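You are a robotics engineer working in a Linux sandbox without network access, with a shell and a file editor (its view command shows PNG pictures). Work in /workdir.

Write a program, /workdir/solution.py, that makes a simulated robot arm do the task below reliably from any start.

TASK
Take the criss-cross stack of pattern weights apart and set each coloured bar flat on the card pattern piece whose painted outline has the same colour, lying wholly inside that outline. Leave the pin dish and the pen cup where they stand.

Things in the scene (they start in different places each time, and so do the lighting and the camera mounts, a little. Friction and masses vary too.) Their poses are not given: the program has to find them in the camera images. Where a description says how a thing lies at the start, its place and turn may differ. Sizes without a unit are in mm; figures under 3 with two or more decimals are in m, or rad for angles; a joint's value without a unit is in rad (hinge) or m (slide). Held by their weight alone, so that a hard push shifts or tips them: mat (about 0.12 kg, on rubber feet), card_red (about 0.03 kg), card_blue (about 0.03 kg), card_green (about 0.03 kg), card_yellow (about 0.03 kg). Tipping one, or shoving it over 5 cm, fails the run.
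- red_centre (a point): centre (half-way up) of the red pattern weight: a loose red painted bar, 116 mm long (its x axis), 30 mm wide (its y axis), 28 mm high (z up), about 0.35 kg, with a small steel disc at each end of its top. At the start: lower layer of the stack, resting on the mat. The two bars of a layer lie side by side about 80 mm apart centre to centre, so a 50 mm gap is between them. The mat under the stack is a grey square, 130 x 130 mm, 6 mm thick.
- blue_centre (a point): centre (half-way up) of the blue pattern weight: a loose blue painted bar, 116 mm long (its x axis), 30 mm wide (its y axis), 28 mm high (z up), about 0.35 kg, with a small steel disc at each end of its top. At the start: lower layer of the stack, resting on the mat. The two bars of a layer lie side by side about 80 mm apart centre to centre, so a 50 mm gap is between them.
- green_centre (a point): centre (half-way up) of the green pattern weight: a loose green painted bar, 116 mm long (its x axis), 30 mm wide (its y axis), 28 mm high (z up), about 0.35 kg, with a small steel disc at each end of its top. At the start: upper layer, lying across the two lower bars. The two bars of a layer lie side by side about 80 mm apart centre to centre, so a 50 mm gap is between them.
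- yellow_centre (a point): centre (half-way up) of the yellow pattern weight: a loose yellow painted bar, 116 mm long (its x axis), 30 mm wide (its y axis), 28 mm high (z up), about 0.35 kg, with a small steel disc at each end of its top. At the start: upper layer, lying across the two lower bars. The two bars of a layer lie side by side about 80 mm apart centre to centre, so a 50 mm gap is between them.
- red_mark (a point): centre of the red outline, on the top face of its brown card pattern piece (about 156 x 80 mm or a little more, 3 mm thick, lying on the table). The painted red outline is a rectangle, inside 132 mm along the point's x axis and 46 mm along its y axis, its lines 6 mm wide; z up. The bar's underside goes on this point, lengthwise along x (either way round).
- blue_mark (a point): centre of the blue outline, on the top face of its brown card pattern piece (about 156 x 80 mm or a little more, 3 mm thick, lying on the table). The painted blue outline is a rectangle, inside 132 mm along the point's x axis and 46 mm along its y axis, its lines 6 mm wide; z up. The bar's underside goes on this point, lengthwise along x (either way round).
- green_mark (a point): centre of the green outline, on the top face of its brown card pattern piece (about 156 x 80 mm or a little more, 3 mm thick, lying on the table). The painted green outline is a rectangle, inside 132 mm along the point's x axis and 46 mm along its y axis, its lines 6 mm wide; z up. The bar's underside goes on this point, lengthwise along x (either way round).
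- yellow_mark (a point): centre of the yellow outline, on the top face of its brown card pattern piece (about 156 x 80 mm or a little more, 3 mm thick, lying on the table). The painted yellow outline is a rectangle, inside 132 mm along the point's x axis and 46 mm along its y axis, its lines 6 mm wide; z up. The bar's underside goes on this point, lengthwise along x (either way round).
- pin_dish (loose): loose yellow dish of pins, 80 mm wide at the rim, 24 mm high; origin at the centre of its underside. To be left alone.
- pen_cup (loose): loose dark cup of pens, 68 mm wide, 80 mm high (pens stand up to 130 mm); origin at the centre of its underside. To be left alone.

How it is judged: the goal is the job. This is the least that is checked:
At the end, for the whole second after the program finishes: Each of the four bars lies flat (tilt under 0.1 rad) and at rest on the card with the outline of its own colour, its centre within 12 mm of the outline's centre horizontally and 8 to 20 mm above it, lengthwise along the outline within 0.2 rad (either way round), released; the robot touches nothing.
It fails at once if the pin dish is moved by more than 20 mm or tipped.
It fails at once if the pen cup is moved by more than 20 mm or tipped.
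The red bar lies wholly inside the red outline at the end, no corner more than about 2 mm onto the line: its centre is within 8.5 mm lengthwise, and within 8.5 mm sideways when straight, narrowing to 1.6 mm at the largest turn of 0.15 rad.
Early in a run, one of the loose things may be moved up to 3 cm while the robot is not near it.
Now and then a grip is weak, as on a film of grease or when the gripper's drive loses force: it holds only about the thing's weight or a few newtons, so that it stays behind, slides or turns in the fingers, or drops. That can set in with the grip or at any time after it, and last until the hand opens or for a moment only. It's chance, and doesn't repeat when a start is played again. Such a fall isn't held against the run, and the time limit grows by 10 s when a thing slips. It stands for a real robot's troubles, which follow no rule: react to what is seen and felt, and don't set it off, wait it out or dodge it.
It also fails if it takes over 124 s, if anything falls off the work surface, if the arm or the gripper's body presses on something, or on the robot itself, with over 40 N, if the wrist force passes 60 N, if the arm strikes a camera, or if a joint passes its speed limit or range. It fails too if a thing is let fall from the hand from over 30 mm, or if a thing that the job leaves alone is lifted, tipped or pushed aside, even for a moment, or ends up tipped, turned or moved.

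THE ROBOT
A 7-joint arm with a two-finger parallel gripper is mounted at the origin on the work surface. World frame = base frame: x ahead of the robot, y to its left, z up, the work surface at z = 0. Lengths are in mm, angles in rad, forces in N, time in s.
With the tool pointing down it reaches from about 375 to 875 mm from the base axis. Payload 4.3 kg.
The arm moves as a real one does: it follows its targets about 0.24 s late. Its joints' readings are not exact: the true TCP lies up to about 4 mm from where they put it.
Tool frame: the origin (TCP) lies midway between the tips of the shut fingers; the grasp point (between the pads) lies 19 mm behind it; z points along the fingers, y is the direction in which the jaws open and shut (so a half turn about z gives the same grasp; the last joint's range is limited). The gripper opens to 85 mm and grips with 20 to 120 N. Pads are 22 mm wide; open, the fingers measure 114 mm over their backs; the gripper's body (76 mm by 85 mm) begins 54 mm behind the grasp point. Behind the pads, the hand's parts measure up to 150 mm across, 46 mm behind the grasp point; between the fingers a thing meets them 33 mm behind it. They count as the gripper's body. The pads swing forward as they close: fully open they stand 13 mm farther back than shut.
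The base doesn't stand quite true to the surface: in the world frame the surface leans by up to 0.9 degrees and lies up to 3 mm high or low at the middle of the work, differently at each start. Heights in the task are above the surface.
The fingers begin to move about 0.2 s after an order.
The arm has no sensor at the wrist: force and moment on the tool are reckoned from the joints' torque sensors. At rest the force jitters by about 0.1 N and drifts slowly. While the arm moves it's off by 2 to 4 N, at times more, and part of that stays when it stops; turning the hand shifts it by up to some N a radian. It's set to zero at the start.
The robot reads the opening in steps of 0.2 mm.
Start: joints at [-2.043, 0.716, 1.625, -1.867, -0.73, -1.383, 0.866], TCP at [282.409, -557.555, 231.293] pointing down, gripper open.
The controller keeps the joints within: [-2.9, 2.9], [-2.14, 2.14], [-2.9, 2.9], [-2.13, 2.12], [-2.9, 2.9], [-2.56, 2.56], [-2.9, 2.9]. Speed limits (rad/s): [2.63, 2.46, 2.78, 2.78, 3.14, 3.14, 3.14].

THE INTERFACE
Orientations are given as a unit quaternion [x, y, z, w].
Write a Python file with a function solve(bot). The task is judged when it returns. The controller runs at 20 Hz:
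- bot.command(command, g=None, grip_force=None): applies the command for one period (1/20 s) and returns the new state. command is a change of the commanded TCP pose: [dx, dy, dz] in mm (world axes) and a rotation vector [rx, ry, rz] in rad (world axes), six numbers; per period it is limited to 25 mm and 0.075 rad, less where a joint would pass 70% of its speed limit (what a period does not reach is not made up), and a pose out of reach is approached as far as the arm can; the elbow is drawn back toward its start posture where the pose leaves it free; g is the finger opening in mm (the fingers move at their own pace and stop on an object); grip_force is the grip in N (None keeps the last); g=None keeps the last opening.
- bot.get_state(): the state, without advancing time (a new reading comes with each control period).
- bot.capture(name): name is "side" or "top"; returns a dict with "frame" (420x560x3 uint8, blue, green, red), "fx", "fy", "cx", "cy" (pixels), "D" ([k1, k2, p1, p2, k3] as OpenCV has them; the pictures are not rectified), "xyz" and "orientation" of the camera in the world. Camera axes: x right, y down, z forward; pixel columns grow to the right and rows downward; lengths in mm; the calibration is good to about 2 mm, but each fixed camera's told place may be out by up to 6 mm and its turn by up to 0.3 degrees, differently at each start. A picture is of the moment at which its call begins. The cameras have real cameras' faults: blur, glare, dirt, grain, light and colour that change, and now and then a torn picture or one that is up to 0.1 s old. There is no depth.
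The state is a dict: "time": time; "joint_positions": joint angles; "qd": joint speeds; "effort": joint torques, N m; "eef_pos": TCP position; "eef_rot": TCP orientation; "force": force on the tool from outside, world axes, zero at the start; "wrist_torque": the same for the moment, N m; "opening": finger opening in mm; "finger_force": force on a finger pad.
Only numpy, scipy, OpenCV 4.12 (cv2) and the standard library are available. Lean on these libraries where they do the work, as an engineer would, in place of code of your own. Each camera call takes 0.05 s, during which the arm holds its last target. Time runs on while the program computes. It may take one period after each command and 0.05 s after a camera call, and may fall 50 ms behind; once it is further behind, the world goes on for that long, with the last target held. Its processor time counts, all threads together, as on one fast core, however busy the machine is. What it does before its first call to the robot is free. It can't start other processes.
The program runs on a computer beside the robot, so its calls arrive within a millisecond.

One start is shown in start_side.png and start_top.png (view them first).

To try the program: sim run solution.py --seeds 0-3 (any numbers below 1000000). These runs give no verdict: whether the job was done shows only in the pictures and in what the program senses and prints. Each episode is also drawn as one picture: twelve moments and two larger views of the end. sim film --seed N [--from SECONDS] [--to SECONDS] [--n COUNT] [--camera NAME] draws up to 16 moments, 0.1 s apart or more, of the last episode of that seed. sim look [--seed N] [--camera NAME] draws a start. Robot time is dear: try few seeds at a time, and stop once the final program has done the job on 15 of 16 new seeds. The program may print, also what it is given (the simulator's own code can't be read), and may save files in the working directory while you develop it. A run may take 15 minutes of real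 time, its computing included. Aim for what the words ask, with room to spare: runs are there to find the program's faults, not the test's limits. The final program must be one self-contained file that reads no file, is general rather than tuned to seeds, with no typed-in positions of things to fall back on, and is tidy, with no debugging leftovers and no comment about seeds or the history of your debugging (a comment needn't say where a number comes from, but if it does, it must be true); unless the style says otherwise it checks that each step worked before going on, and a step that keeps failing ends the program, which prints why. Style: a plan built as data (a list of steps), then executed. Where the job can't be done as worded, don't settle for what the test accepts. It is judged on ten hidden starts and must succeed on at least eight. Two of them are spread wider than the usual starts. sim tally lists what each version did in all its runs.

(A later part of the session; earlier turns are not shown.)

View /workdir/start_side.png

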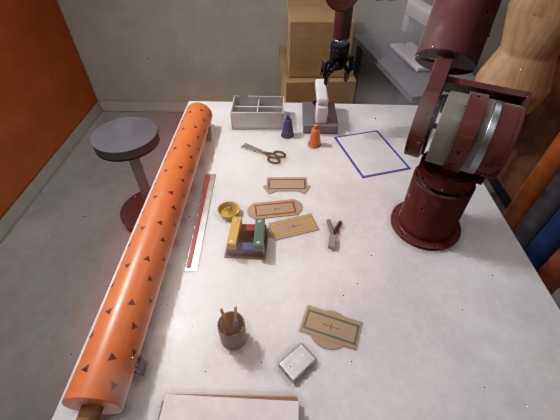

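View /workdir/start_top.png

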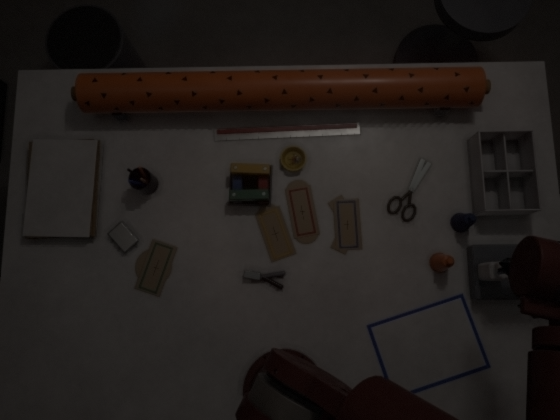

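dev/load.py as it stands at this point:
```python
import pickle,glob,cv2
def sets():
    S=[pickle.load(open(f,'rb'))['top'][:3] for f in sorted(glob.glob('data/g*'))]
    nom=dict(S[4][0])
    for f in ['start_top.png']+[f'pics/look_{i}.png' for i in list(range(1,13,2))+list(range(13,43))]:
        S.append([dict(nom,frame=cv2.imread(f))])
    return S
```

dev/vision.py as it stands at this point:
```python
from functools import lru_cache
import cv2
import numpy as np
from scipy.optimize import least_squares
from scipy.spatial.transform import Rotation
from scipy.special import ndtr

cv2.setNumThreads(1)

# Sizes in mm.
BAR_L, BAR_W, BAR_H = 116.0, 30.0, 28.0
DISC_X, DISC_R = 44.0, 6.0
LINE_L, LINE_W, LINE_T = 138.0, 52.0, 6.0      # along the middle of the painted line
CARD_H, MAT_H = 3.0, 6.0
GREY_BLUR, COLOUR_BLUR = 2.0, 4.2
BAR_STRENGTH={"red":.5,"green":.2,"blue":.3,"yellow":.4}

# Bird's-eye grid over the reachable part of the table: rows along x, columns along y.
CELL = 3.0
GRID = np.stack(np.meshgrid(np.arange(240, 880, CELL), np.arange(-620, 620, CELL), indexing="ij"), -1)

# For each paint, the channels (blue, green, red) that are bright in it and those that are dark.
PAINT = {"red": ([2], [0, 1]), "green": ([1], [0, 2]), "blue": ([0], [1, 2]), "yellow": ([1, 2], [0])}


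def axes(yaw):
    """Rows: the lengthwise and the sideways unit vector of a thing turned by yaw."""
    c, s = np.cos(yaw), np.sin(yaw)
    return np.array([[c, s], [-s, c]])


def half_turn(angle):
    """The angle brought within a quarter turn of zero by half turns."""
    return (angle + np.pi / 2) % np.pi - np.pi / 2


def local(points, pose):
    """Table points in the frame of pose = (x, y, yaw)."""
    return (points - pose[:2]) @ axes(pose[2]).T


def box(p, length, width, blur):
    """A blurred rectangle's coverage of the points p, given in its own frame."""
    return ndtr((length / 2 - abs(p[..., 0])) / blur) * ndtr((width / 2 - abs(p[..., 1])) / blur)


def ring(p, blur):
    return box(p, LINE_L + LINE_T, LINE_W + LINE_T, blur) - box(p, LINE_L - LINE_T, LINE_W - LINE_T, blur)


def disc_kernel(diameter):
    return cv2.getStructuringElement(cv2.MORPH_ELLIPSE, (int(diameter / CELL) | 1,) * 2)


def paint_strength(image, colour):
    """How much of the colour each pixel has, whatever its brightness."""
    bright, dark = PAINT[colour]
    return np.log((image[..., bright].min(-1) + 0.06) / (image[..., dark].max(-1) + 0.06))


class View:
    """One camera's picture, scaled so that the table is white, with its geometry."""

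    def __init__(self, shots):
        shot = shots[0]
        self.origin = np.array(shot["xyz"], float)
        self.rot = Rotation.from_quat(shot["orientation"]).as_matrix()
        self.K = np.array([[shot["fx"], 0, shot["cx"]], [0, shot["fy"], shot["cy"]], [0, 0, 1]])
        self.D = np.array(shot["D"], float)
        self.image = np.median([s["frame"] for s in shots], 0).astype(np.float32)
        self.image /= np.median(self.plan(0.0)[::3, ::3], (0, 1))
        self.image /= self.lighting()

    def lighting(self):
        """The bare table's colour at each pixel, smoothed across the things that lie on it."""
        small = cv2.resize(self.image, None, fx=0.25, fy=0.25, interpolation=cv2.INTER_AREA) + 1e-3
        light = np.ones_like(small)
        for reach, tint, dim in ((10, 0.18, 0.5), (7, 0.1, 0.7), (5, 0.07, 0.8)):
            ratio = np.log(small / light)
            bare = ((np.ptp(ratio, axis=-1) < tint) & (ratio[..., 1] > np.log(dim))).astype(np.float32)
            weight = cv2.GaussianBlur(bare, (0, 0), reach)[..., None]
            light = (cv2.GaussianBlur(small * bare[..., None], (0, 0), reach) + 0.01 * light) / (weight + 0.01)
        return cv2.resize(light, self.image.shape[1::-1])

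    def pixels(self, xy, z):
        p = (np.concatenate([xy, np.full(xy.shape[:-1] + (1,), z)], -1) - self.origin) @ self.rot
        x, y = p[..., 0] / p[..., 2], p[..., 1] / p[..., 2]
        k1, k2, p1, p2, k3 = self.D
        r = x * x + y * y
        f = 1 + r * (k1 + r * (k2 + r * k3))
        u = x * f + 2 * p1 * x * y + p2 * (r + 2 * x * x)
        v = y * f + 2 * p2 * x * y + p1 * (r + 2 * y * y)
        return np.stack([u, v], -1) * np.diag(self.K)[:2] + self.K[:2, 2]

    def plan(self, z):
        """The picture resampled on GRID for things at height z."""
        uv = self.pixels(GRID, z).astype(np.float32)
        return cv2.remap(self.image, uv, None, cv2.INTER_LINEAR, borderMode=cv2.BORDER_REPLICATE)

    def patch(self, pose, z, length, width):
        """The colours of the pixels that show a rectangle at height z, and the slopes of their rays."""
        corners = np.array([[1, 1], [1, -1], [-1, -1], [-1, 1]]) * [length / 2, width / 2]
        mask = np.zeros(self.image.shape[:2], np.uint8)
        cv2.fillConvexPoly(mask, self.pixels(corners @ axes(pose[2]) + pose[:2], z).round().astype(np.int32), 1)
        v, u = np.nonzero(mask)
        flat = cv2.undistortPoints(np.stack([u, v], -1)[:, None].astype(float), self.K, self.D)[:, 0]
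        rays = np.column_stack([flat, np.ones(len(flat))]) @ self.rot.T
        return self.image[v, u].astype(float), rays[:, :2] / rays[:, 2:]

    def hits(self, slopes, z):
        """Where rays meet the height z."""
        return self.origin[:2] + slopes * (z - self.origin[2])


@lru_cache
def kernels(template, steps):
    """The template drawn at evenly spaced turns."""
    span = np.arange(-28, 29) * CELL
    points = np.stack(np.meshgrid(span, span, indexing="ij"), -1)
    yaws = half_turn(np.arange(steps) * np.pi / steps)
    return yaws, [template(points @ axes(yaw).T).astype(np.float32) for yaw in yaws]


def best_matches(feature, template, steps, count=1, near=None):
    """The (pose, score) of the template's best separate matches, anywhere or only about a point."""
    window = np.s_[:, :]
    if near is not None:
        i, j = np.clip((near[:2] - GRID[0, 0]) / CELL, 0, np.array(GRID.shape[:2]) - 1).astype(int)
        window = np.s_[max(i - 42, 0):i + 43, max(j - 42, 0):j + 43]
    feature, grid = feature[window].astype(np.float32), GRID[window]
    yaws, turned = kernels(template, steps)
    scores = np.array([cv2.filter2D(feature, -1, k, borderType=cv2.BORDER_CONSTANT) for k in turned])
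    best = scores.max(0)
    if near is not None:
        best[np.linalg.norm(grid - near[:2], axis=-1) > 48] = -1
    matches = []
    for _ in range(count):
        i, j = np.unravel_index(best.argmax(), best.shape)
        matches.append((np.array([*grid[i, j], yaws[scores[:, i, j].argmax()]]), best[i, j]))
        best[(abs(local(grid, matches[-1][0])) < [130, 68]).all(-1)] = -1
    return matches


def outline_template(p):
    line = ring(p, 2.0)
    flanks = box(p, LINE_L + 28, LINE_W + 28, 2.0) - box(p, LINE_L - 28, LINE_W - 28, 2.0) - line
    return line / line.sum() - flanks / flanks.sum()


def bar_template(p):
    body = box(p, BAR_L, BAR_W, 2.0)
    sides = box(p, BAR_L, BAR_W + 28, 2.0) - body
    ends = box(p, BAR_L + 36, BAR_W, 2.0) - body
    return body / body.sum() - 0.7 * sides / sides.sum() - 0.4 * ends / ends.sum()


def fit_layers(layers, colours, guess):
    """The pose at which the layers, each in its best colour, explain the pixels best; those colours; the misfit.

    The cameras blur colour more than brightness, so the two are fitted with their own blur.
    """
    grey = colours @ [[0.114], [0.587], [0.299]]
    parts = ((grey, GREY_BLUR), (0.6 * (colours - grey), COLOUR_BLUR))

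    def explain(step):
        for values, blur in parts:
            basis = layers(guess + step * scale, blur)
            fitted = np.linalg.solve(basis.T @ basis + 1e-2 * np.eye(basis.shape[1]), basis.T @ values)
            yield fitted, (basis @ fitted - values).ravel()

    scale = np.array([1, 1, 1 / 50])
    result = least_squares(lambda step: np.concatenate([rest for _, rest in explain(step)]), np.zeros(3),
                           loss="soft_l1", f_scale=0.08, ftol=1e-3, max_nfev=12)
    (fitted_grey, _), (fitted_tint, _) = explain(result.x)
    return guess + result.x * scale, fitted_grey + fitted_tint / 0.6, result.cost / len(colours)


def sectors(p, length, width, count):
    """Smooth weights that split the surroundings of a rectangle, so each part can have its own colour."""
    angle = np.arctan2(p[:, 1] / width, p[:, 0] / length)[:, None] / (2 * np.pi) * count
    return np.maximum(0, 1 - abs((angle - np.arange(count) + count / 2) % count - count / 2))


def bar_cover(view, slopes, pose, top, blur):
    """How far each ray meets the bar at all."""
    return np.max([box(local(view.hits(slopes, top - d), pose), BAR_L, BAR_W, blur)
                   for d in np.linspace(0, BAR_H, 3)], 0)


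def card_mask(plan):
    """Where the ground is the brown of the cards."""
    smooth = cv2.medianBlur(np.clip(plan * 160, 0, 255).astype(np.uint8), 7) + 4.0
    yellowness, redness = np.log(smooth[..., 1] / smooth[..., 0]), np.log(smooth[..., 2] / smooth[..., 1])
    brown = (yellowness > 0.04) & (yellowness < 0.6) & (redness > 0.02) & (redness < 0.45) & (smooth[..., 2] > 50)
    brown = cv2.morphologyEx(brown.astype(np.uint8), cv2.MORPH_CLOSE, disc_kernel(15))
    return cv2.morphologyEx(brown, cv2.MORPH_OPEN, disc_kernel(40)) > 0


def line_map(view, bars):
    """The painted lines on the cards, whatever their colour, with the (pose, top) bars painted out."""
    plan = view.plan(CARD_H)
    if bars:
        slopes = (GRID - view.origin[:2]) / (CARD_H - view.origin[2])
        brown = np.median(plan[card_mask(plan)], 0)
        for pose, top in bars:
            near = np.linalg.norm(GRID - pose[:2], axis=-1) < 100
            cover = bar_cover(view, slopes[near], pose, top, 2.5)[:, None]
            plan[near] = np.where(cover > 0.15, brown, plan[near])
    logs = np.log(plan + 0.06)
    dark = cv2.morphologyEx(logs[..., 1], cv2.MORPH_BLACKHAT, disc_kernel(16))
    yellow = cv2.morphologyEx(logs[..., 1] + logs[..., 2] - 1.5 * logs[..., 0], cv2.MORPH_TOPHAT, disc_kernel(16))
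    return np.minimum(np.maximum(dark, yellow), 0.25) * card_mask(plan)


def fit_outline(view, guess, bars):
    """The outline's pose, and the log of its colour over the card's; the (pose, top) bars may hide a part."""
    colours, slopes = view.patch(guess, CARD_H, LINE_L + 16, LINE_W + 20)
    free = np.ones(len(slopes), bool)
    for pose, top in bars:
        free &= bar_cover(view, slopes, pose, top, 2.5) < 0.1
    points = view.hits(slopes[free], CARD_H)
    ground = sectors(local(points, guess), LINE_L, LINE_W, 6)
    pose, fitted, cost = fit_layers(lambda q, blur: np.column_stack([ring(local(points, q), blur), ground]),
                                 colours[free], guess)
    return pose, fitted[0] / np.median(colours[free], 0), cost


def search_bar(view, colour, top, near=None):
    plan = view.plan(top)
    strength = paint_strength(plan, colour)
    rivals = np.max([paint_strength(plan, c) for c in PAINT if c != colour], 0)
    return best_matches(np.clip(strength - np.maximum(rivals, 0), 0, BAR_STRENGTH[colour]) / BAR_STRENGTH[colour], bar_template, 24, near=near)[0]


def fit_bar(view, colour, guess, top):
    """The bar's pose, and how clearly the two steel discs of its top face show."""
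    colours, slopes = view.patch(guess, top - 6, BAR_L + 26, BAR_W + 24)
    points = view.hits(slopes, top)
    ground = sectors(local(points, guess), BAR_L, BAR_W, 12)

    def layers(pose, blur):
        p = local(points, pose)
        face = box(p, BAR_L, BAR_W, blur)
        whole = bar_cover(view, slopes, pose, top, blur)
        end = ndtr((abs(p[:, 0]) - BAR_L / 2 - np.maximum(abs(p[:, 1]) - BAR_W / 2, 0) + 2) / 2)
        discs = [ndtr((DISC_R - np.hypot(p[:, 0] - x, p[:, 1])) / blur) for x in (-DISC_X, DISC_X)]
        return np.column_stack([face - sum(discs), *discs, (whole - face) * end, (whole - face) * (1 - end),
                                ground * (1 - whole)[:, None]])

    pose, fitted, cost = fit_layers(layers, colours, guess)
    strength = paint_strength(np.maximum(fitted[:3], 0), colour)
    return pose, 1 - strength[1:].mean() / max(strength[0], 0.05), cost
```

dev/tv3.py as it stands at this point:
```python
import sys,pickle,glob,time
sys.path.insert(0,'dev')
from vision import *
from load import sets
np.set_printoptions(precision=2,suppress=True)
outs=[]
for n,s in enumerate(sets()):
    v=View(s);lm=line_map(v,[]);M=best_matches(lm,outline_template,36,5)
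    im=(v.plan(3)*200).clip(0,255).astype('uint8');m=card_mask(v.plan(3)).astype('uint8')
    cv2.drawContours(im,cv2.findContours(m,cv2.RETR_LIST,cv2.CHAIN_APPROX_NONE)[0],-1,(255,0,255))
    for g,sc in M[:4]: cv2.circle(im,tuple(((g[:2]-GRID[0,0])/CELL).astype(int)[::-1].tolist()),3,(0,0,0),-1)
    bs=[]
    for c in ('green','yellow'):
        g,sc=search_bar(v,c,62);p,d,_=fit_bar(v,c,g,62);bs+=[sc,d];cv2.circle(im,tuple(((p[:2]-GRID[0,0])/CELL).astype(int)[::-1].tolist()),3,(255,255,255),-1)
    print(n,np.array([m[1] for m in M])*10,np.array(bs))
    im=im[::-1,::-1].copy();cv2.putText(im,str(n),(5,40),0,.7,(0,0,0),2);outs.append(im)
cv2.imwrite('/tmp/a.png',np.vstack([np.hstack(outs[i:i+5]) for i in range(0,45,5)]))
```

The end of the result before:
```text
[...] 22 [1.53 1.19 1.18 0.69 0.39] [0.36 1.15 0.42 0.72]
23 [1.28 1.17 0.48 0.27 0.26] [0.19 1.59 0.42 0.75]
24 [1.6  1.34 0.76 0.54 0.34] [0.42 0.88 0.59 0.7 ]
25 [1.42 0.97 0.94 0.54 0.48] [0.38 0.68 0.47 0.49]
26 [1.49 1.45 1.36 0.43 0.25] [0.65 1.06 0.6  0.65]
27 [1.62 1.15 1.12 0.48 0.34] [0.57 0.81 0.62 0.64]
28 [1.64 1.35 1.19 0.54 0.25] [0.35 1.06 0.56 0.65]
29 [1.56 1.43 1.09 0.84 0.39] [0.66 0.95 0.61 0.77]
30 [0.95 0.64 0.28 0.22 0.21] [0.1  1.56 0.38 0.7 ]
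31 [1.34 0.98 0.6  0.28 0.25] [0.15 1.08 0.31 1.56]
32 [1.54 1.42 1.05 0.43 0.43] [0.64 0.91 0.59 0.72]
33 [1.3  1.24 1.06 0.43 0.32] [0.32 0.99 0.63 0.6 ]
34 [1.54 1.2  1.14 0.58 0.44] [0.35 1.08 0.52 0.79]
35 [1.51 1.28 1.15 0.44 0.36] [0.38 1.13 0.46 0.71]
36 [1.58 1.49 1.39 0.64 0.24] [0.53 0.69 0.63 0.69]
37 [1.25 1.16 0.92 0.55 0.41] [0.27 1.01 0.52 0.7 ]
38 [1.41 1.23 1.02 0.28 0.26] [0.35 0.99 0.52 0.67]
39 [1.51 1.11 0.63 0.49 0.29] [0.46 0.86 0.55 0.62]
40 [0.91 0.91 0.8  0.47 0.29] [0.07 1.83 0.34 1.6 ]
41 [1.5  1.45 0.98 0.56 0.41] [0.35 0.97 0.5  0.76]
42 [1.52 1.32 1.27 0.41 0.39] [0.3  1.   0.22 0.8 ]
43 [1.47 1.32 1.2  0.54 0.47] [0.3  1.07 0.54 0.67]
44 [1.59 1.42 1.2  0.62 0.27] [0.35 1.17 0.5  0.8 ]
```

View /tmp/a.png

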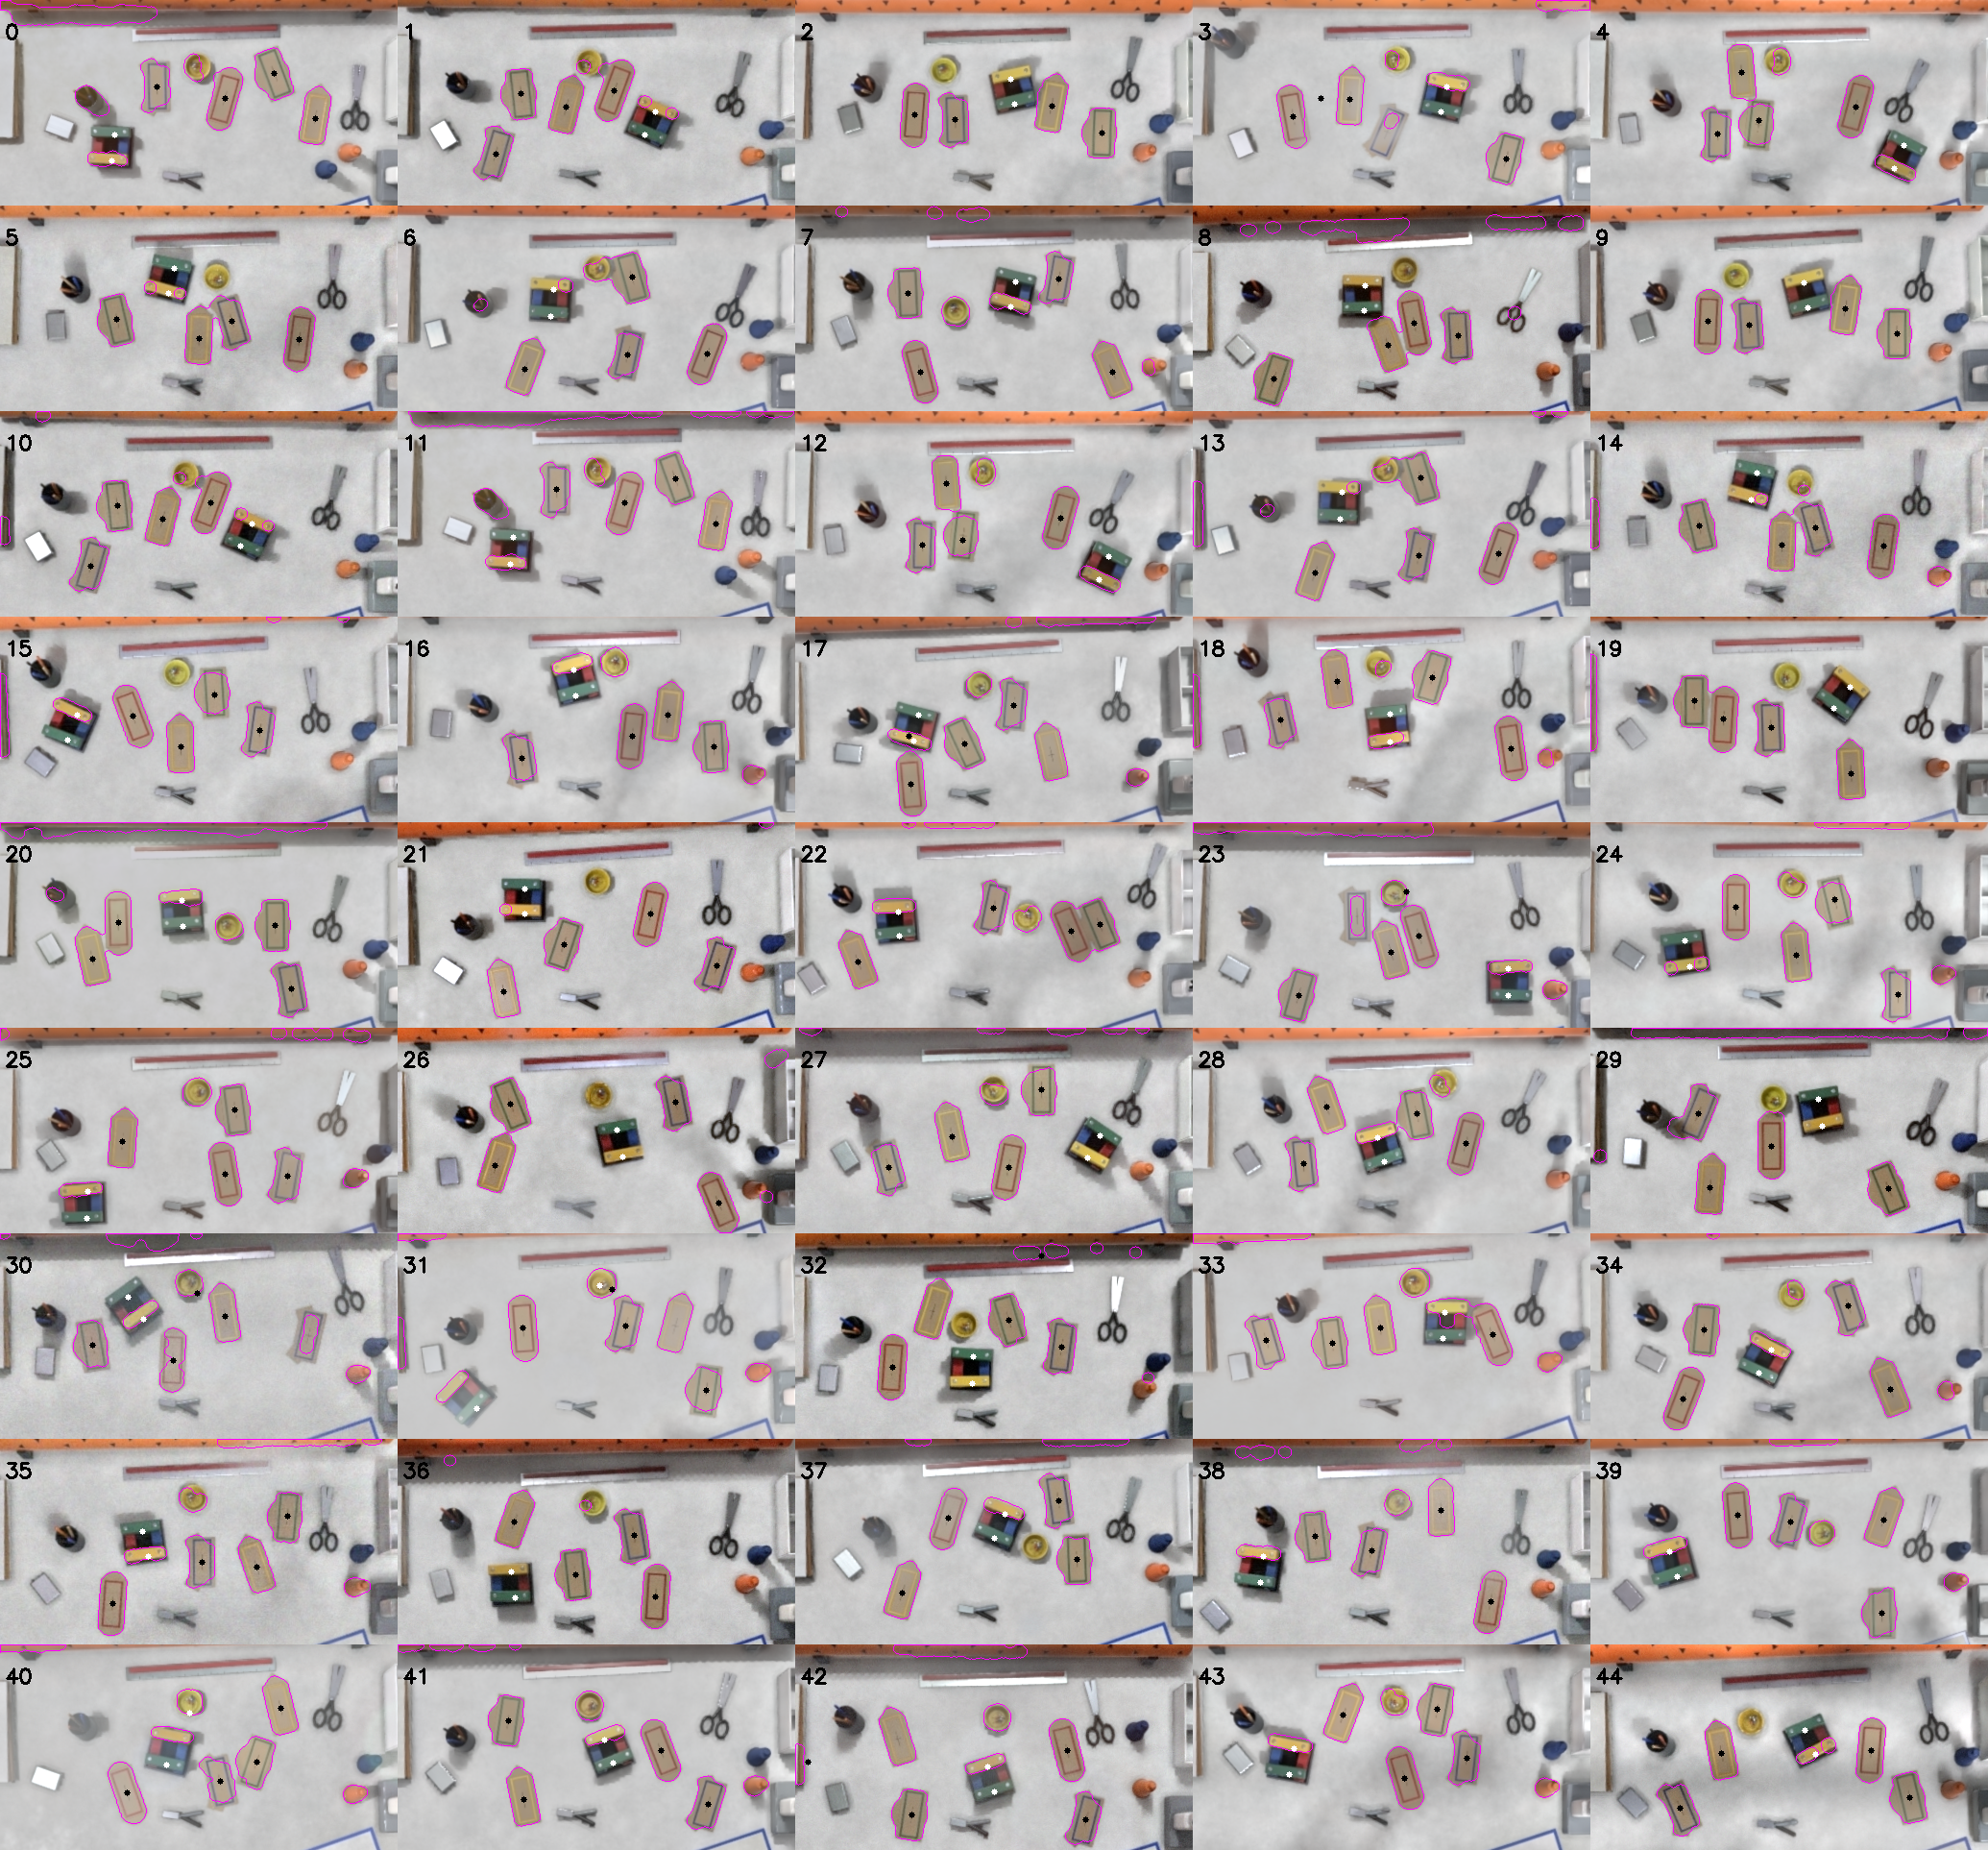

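```bash
cd /workdir; python3 - <<'E'
s=open('dev/vision.py').read()
i=s.index('@lru_cache');j=s.index('def fit_layers')
s=s[:i]+'''class Matcher:
    """Normalised correlation of a shape, at every place and turn, with bird's-eye feature maps."""

    REACH = 30      # half the size of a kernel, in cells

    def __init__(self, shape, support, steps):
        self.size = [fft.next_fast_len(n + self.REACH, real=True) for n in GRID.shape[:2]]
        self.yaws = half_turn(np.arange(steps) * np.pi / steps)
        points = np.stack(np.meshgrid(*[fft.fftfreq(n) * n * CELL for n in self.size], indexing="ij"), -1)
        near = (abs(points) <= self.REACH * CELL).all(-1)
        self.spectra = []
        for yaw in self.yaws:
            p = points[near] @ axes(yaw).T
            weight = support(p) / support(p).sum()
            pattern = shape(p) - weight @ shape(p)
            kernels = np.zeros((2, *self.size), np.float32)
            kernels[:, near] = weight, weight * pattern / np.sqrt(weight @ pattern ** 2)
            self.spectra.append(fft.rfft2(kernels))

    def correlate(self, maps, noise):
        """For each turn: each map's correlation with the shape over their joint spread, and their means."""
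        maps = np.asarray(maps, np.float32)
        spectra = fft.rfft2(np.concatenate([maps, (maps ** 2).sum(0)[None]]), self.size)
        crop = np.s_[:, :GRID.shape[0], :GRID.shape[1]]
        for weight, pattern in self.spectra:
            means = fft.irfft2(spectra * weight, self.size)[crop]
            spread = np.sqrt(abs(means[-1] - (means[:-1] ** 2).sum(0)) + noise ** 2)
            yield fft.irfft2(spectra[:-1] * pattern, self.size)[crop] / spread, means[:-1]

    def peaks(self, scores, count):
        """The (pose, score) of the best matches that do not overlap."""
        best, found = scores.max(0), []
        for _ in range(count):
            i, j = np.unravel_index(best.argmax(), best.shape)
            found.append((np.array([*GRID[i, j], self.yaws[scores[:, i, j].argmax()]]), best[i, j]))
            best[(abs(local(GRID, found[-1][0])) < [130, 68]).all(-1)] = -1
        return found


OUTLINE_MATCHER = Matcher(lambda p: ring(p, 2.5), lambda p: box(p, LINE_L + 12, LINE_W + 18, 1.0), 45)
BAR_MATCHER = Matcher(lambda p: box(p, BAR_L, BAR_W + 2, 4.0), lambda p: box(p, BAR_L + 50, BAR_W + 36, 1.0), 24)


'''+s[j:]
i=s.index('def card_mask');j=s.index('def fit_outline')
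s=s[:i]+'''def search_outlines(view, bars, count):
    """The best (pose, score) candidates for outlines of any colour, with the (pose, top) bars painted out."""
    plan = view.plan(CARD_H)
    slopes = (GRID - view.origin[:2]) / (CARD_H - view.origin[2])
    for pose, top in bars:
        near = np.linalg.norm(GRID - pose[:2], axis=-1) < 90
        cover = bar_cover(view, slopes[near], pose, top, 4.0)
        pixels = plan[near]
        pixels[cover > 0.15] = np.median(pixels[(cover < 0.15) & (cover > 1e-5)], 0)
        plan[near] = pixels
    blue, green, red = np.log(plan + 0.06).transpose(2, 0, 1)
    scores = [np.linalg.norm(match, axis=0) * np.clip(means[1] / 0.08, 0, 1)      # cards are browner than the table
              for match, means in OUTLINE_MATCHER.correlate([green, red - blue], 0.015)]
    return OUTLINE_MATCHER.peaks(np.array(scores), count)


'''+s[j:]
i=s.index('def search_bar');j=s.index('def fit_bar')
s=s[:i]+'''def search_bar(view, colour, top):
    """The (pose, score) of what looks most like the bar, taking its top face to be at the given height."""
    strength = paint_strength(view.plan(top), colour)
    scores = [match[0] for match, _ in BAR_MATCHER.correlate([strength], 0.03)]
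    return BAR_MATCHER.peaks(np.array(scores), 1)[0]


'''+s[j:]
i=s.index('def paint_strength');j=s.index('class View')
s=s[:i]+'''def paint_strength(image, colour):
    """The saturation of the pixels whose hue is that of the paint."""
    hsv = cv2.cvtColor(np.atleast_2d(image).astype(np.float32).reshape(1, -1, 3), cv2.COLOR_BGR2HSV)
    hue, saturation, value = np.moveaxis(hsv.reshape(image.shape), -1, 0)
    centre, width = PAINT[colour]
    off = ((hue - centre + 180) % 360 - 180) / width
    return saturation * value / (value + 0.1) * np.maximum(0, 1 - off ** 2)


'''+s[j:]
i=s.index('# For each paint');j=s.index('def axes')
s=s[:i]+'''# Each paint's hue and how far it may stray, in degrees.
PAINT = {"green": (145, 60), "yellow": (50, 28), "blue": (225, 45), "red": (355, 28)}


'''+s[j:]
s=s.replace('from functools import lru_cache\n','').replace('from scipy.optimize','from scipy import fft\nfrom scipy.optimize')
open('dev/vision.py','w').write(s)
E
cat > dev/tv3.py <<'E'
import sys,pickle,glob,time
sys.path.insert(0,'dev')
from vision import *
from load import sets
np.set_printoptions(precision=2,suppress=True,linewidth=200)
outs=[]
for n,s in enumerate(sets()):
    t0=time.process_time();v=View(s);t1=time.process_time();M=search_outlines(v,[],5);t2=time.process_time()
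    im=(v.plan(3)*200).clip(0,255).astype('uint8')
    for g,sc in M[:4]: cv2.circle(im,tuple(((g[:2]-GRID[0,0])/CELL).astype(int)[::-1].tolist()),3,(0,0,0),-1)
    bs=[]
    for c in ('green','yellow'):
        t3=time.process_time();g,sc=search_bar(v,c,62);t4=time.process_time();p,d,_=fit_bar(v,c,g,62);t5=time.process_time();bs+=[sc,d];cv2.circle(im,tuple(((p[:2]-GRID[0,0])/CELL).astype(int)[::-1].tolist()),3,(255,255,255),-1)
    print(n,np.array([m[1] for m in M]),np.array(bs),np.array([search_bar(v,c,34)[1] for c in ('red','blue')]),*[fit_outline(v,m[0],[])[1] for m in M[:4]])
    im=im[::-1,::-1].copy();cv2.putText(im,str(n),(5,40),0,.7,(0,0,0),2);outs.append(im)
print(t1-t0,t2-t1,t4-t3,t5-t4)
cv2.imwrite('/tmp/a.png',np.vstack([np.hstack(outs[i:i+5]) for i in range(0,45,5)]))
E
OMP_NUM_THREADS=1 python3 dev/tv3.py
```

View /tmp/a.png

```text
0 [0.9  0.87 0.83 0.74 0.54] [0.8  1.   0.91 0.89] [0.72 0.63] [-0.46 -0.46 -0.13] [-0.06 -0.34 -0.41] [-0.29 -0.27 -0.45] [-0.17  0.11  0.22]
1 [0.92 0.88 0.79 0.74 0.58] [0.86 0.75 0.93 0.57] [0.69 0.64] [-0.55 -0.53 -0.14] [-0.14 -0.4  -0.48] [-0.35 -0.33 -0.47] [-0.23  0.06  0.16]
2 [0.95 0.86 0.86 0.78 0.52] [0.88 0.7  0.93 0.47] [0.69 0.65] [-0.55 -0.51 -0.25] [-0.02 -0.38 -0.48] [-0.34 -0.32 -0.51] [-0.18  0.23  0.24]
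3 [0.88 0.75 0.56 0.52 0.47] [0.85 0.93 0.91 0.6 ] [0.69 0.66] [-0.35 -0.32 -0.47] [-0.36 -0.38 -0.15] [-0.12  0.11  0.15] [-0.06 -0.27 -0.34]
4 [0.93 0.87 0.82 0.77 0.52] [0.89 0.87 0.91 0.61] [0.71 0.64] [-0.46 -0.47 -0.08] [-0.06 -0.4  -0.47] [-0.32 -0.29 -0.46] [-0.24  0.06  0.12]
5 [0.93 0.9  0.8  0.78 0.51] [0.88 0.84 0.9  0.65] [0.68 0.63] [-0.52 -0.53 -0.2 ] [-0.19 -0.48 -0.55] [-0.32 -0.3  -0.48] [-0.22  0.14  0.22]
6 [0.95 0.9  0.83 0.8  0.57] [0.85 0.83 0.94 0.51] [0.67 0.64] [-0.48 -0.52 -0.24] [ 0.01 -0.38 -0.49] [-0.15  0.19  0.21] [-0.25 -0.24 -0.43]
7 [0.91 0.88 0.85 0.78 0.49] [0.83 0.83 0.83 0.66] [0.7  0.65] [-0.49 -0.49 -0.11] [-0.34 -0.31 -0.43] [-0.06 -0.38 -0.48] [-0.25  0.09  0.16]
8 [0.95 0.87 0.79 0.73 0.49] [0.88 0.65 0.93 0.67] [0.7  0.66] [-0.64 -0.58 -0.17] [-0.13 -0.46 -0.52] [-0.44 -0.35 -0.54] [-0.37  0.02  0.11]
9 [0.92 0.91 0.9  0.8  0.52] [0.88 0.7  0.93 0.45] [0.69 0.65] [-0.55 -0.52 -0.25] [-0.02 -0.38 -0.48] [-0.33 -0.32 -0.51] [-0.18  0.22  0.24]
10 [0.94 0.87 0.78 0.75 0.59] [0.86 0.67 0.92 0.61] [0.69 0.65] [-0.54 -0.53 -0.15] [-0.13 -0.4  -0.47] [-0.35 -0.32 -0.46] [-0.24  0.06  0.17]
11 [0.94 0.86 0.84 0.74 0.53] [0.8  1.   0.91 0.91] [0.75 0.56] [-0.45 -0.46 -0.13] [-0.05 -0.34 -0.41] [-0.29 -0.27 -0.44] [-0.16  0.12  0.22]
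12 [0.94 0.87 0.81 0.77 0.52] [0.89 0.87 0.91 0.62] [0.71 0.64] [-0.46 -0.47 -0.09] [-0.06 -0.4  -0.47] [-0.32 -0.29 -0.46] [-0.23  0.07  0.13]
13 [0.93 0.9  0.84 0.8  0.58] [0.87 0.91 0.93 0.51] [0.73 0.64] [-0.48 -0.52 -0.25] [ 0.02 -0.37 -0.49] [-0.24 -0.23 -0.43] [-0.15  0.19  0.21]
14 [0.89 0.85 0.8  0.79 0.48] [0.87 0.76 0.9  0.62] [0.7  0.61] [-0.17 -0.47 -0.55] [-0.52 -0.53 -0.2 ] [-0.29 -0.29 -0.47] [-0.24  0.13  0.22]
15 [0.94 0.85 0.84 0.78 0.51] [0.9  0.78 0.9  0.64] [0.68 0.64] [-0.51 -0.51 -0.14] [-0.13 -0.43 -0.51] [-0.31 -0.26 -0.45] [-0.27  0.05  0.12]
16 [0.86 0.85 0.8  0.79 0.46] [0.86 0.84 0.89 0.6 ] [0.7  0.65] [-0.08 -0.4  -0.5 ] [-0.42 -0.44 -0.13] [-0.16  0.18  0.23] [-0.23 -0.22 -0.39]
17 [0.92 0.88 0.83 0.7  0.53] [0.87 0.73 0.91 0.61] [0.69 0.6 ] [-0.41 -0.43 -0.09] [-0.03 -0.28 -0.38] [-0.26 -0.25 -0.41] [-0.16  0.06  0.13]
18 [0.94 0.86 0.76 0.76 0.46] [0.84 0.58 0.94 0.67] [0.74 0.64] [-0.51 -0.51 -0.14] [ 0.01 -0.36 -0.39] [-0.25 -0.22 -0.38] [-0.23  0.07  0.13]
19 [0.9  0.81 0.78 0.77 0.42] [0.88 0.62 0.93 0.5 ] [0.71 0.67] [-0.54 -0.53 -0.09] [-0.15 -0.47 -0.54] [-0.22  0.19  0.24] [-0.34 -0.3  -0.48]
20 [0.88 0.84 0.81 0.78 0.46] [0.79 0.65 0.93 0.54] [0.77 0.66] [-0.1  -0.39 -0.5 ] [-0.29 -0.26 -0.41] [-0.34 -0.35 -0.13] [-0.18  0.11  0.16]
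21 [0.96 0.84 0.81 0.69 0.55] [0.85 0.98 0.89 0.77] [0.73 0.71] [-0.72 -0.66 -0.18] [-0.24 -0.62 -0.71] [-0.44 -0.38 -0.54] [-0.21  0.07  0.17]
22 [0.92 0.9  0.81 0.79 0.48] [0.85 0.93 0.89 0.67] [0.71 0.62] [-0.46 -0.48 -0.12] [-0.13 -0.41 -0.5 ] [-0.24  0.07  0.16] [-0.35 -0.3  -0.46]
23 [0.87 0.82 0.72 0.51 0.47] [0.85 0.97 0.93 0.72] [0.68 0.64] [-0.38 -0.39 -0.12] [-0.26 -0.25 -0.38] [-0.15  0.1   0.18] [0.08 0.12 0.19]
24 [0.92 0.9  0.83 0.73 0.5 ] [0.9  0.66 0.88 0.61] [0.7  0.64] [-0.44 -0.47 -0.11] [-0.13 -0.37 -0.44] [-0.28 -0.27 -0.42] [-0.15  0.2   0.23]
25 [0.9  0.82 0.82 0.79 0.54] [0.87 0.65 0.94 0.39] [0.66 0.65] [-0.38 -0.38 -0.09] [-0.25 -0.23 -0.33] [-0.04 -0.25 -0.31] [-0.19  0.07  0.14]
26 [0.89 0.87 0.75 0.71 0.52] [0.89 0.88 0.9  0.55] [0.65 0.64] [-0.65 -0.59 -0.25] [-0.18 -0.53 -0.61] [-0.48 -0.34 -0.58] [-0.18  0.29  0.32]
27 [0.91 0.84 0.83 0.79 0.6 ] [0.91 0.67 0.89 0.54] [0.69 0.65] [-0.55 -0.55 -0.19] [-0.03 -0.41 -0.51] [-0.37 -0.33 -0.46] [-0.16  0.18  0.21]
28 [0.91 0.87 0.84 0.79 0.53] [0.87 0.79 0.92 0.57] [0.69 0.64] [-0.45 -0.47 -0.2 ] [-0.29 -0.27 -0.44] [-0.09 -0.41 -0.51] [-0.15  0.18  0.23]
29 [0.88 0.79 0.77 0.67 0.56] [0.88 0.82 0.9  0.6 ] [0.69 0.68] [-0.67 -0.61 -0.21] [-0.54 -0.44 -0.63] [-0.34  0.09  0.17] [-0.04 -0.38 -0.48]
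30 [0.81 0.79 0.76 0.73 0.54] [0.75 1.   0.94 0.65] [0.71 0.67] [-0.08 -0.26 -0.34] [-0.23 -0.27 -0.12] [-0.2  -0.22 -0.37] [-0.06  0.13  0.14]
31 [0.84 0.81 0.81 0.66 0.43] [0.72 0.82 0.91 0.74] [0.76 0.66] [-0.32 -0.36 -0.13] [-0.17 -0.18 -0.35] [-0.06 -0.3  -0.39] [-0.1   0.02  0.06]
32 [0.9  0.89 0.79 0.78 0.52] [0.89 0.79 0.88 0.62] [0.72 0.65] [-0.16 -0.49 -0.6 ] [-0.66 -0.61 -0.18] [-0.21  0.28  0.3 ] [-0.32 -0.26 -0.49]
33 [0.9  0.84 0.82 0.77 0.55] [0.86 0.77 0.92 0.49] [0.72 0.67] [-0.12 -0.35 -0.4 ] [-0.38 -0.41 -0.12] [-0.28 -0.27 -0.38] [-0.16  0.18  0.14]
34 [0.89 0.8  0.8  0.79 0.43] [0.86 0.89 0.91 0.76] [0.74 0.64] [-0.48 -0.49 -0.14] [-0.11 -0.37 -0.45] [-0.25 -0.24 -0.43] [-0.21  0.11  0.21]
35 [0.88 0.86 0.79 0.63 0.52] [0.84 0.88 0.88 0.63] [0.67 0.64] [-0.53 -0.53 -0.2 ] [-0.11 -0.37 -0.47] [-0.29 -0.27 -0.44] [-0.16  0.1   0.17]
36 [0.91 0.85 0.79 0.71 0.56] [0.85 0.76 0.93 0.59] [0.74 0.65] [-0.67 -0.66 -0.29] [-0.02 -0.45 -0.57] [-0.37 -0.34 -0.52] [-0.24  0.06  0.13]
37 [0.86 0.85 0.79 0.66 0.52] [0.86 0.74 0.93 0.62] [0.72 0.65] [-0.43 -0.38 -0.56] [-0.11 -0.47 -0.56] [-0.26 -0.28 -0.08] [-0.19  0.12  0.19]
38 [0.86 0.81 0.72 0.59 0.47] [0.84 0.75 0.9  0.57] [0.77 0.64] [-0.19 -0.44 -0.53] [-0.26 -0.23 -0.41] [-0.45 -0.46 -0.13] [-0.08  0.07  0.13]
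39 [0.86 0.86 0.8  0.79 0.5 ] [0.87 0.77 0.94 0.55] [0.66 0.64] [-0.45 -0.47 -0.2 ] [-0.02 -0.31 -0.42] [-0.19 -0.18 -0.34] [-0.17  0.09  0.16]
40 [0.9  0.84 0.75 0.74 0.45] [0.77 0.95 0.92 0.75] [0.74 0.62] [-0.22 -0.25 -0.04] [-0.02 -0.31 -0.41] [-0.18  0.04  0.1 ] [-0.26 -0.24 -0.37]
41 [0.91 0.9  0.83 0.82 0.46] [0.84 0.85 0.93 0.7 ] [0.7  0.63] [-0.41 -0.44 -0.15] [-0.16 -0.43 -0.52] [-0.17  0.18  0.22] [-0.24 -0.23 -0.39]
42 [0.88 0.85 0.83 0.72 0.5 ] [0.77 0.78 0.91 0.77] [0.62 0.62] [-0.44 -0.46 -0.15] [-0.35 -0.33 -0.46] [-0.1  -0.48 -0.56] [-0.16  0.05  0.14]
43 [0.89 0.84 0.81 0.78 0.44] [0.84 0.87 0.91 0.6 ] [0.67 0.64] [-0.46 -0.47 -0.09] [-0.32 -0.31 -0.46] [-0.19  0.15  0.21] [-0.02 -0.38 -0.49]
44 [0.86 0.83 0.69 0.61 0.5 ] [0.89 0.88 0.9  0.77] [0.72 0.67] [-0.58 -0.56 -0.28] [-0.2  -0.58 -0.68] [-0.32 -0.29 -0.43] [-0.27  0.16  0.24]
0.03733624999999563 0.5804042199999913 0.16161924899999747 0.06404220999999666
```

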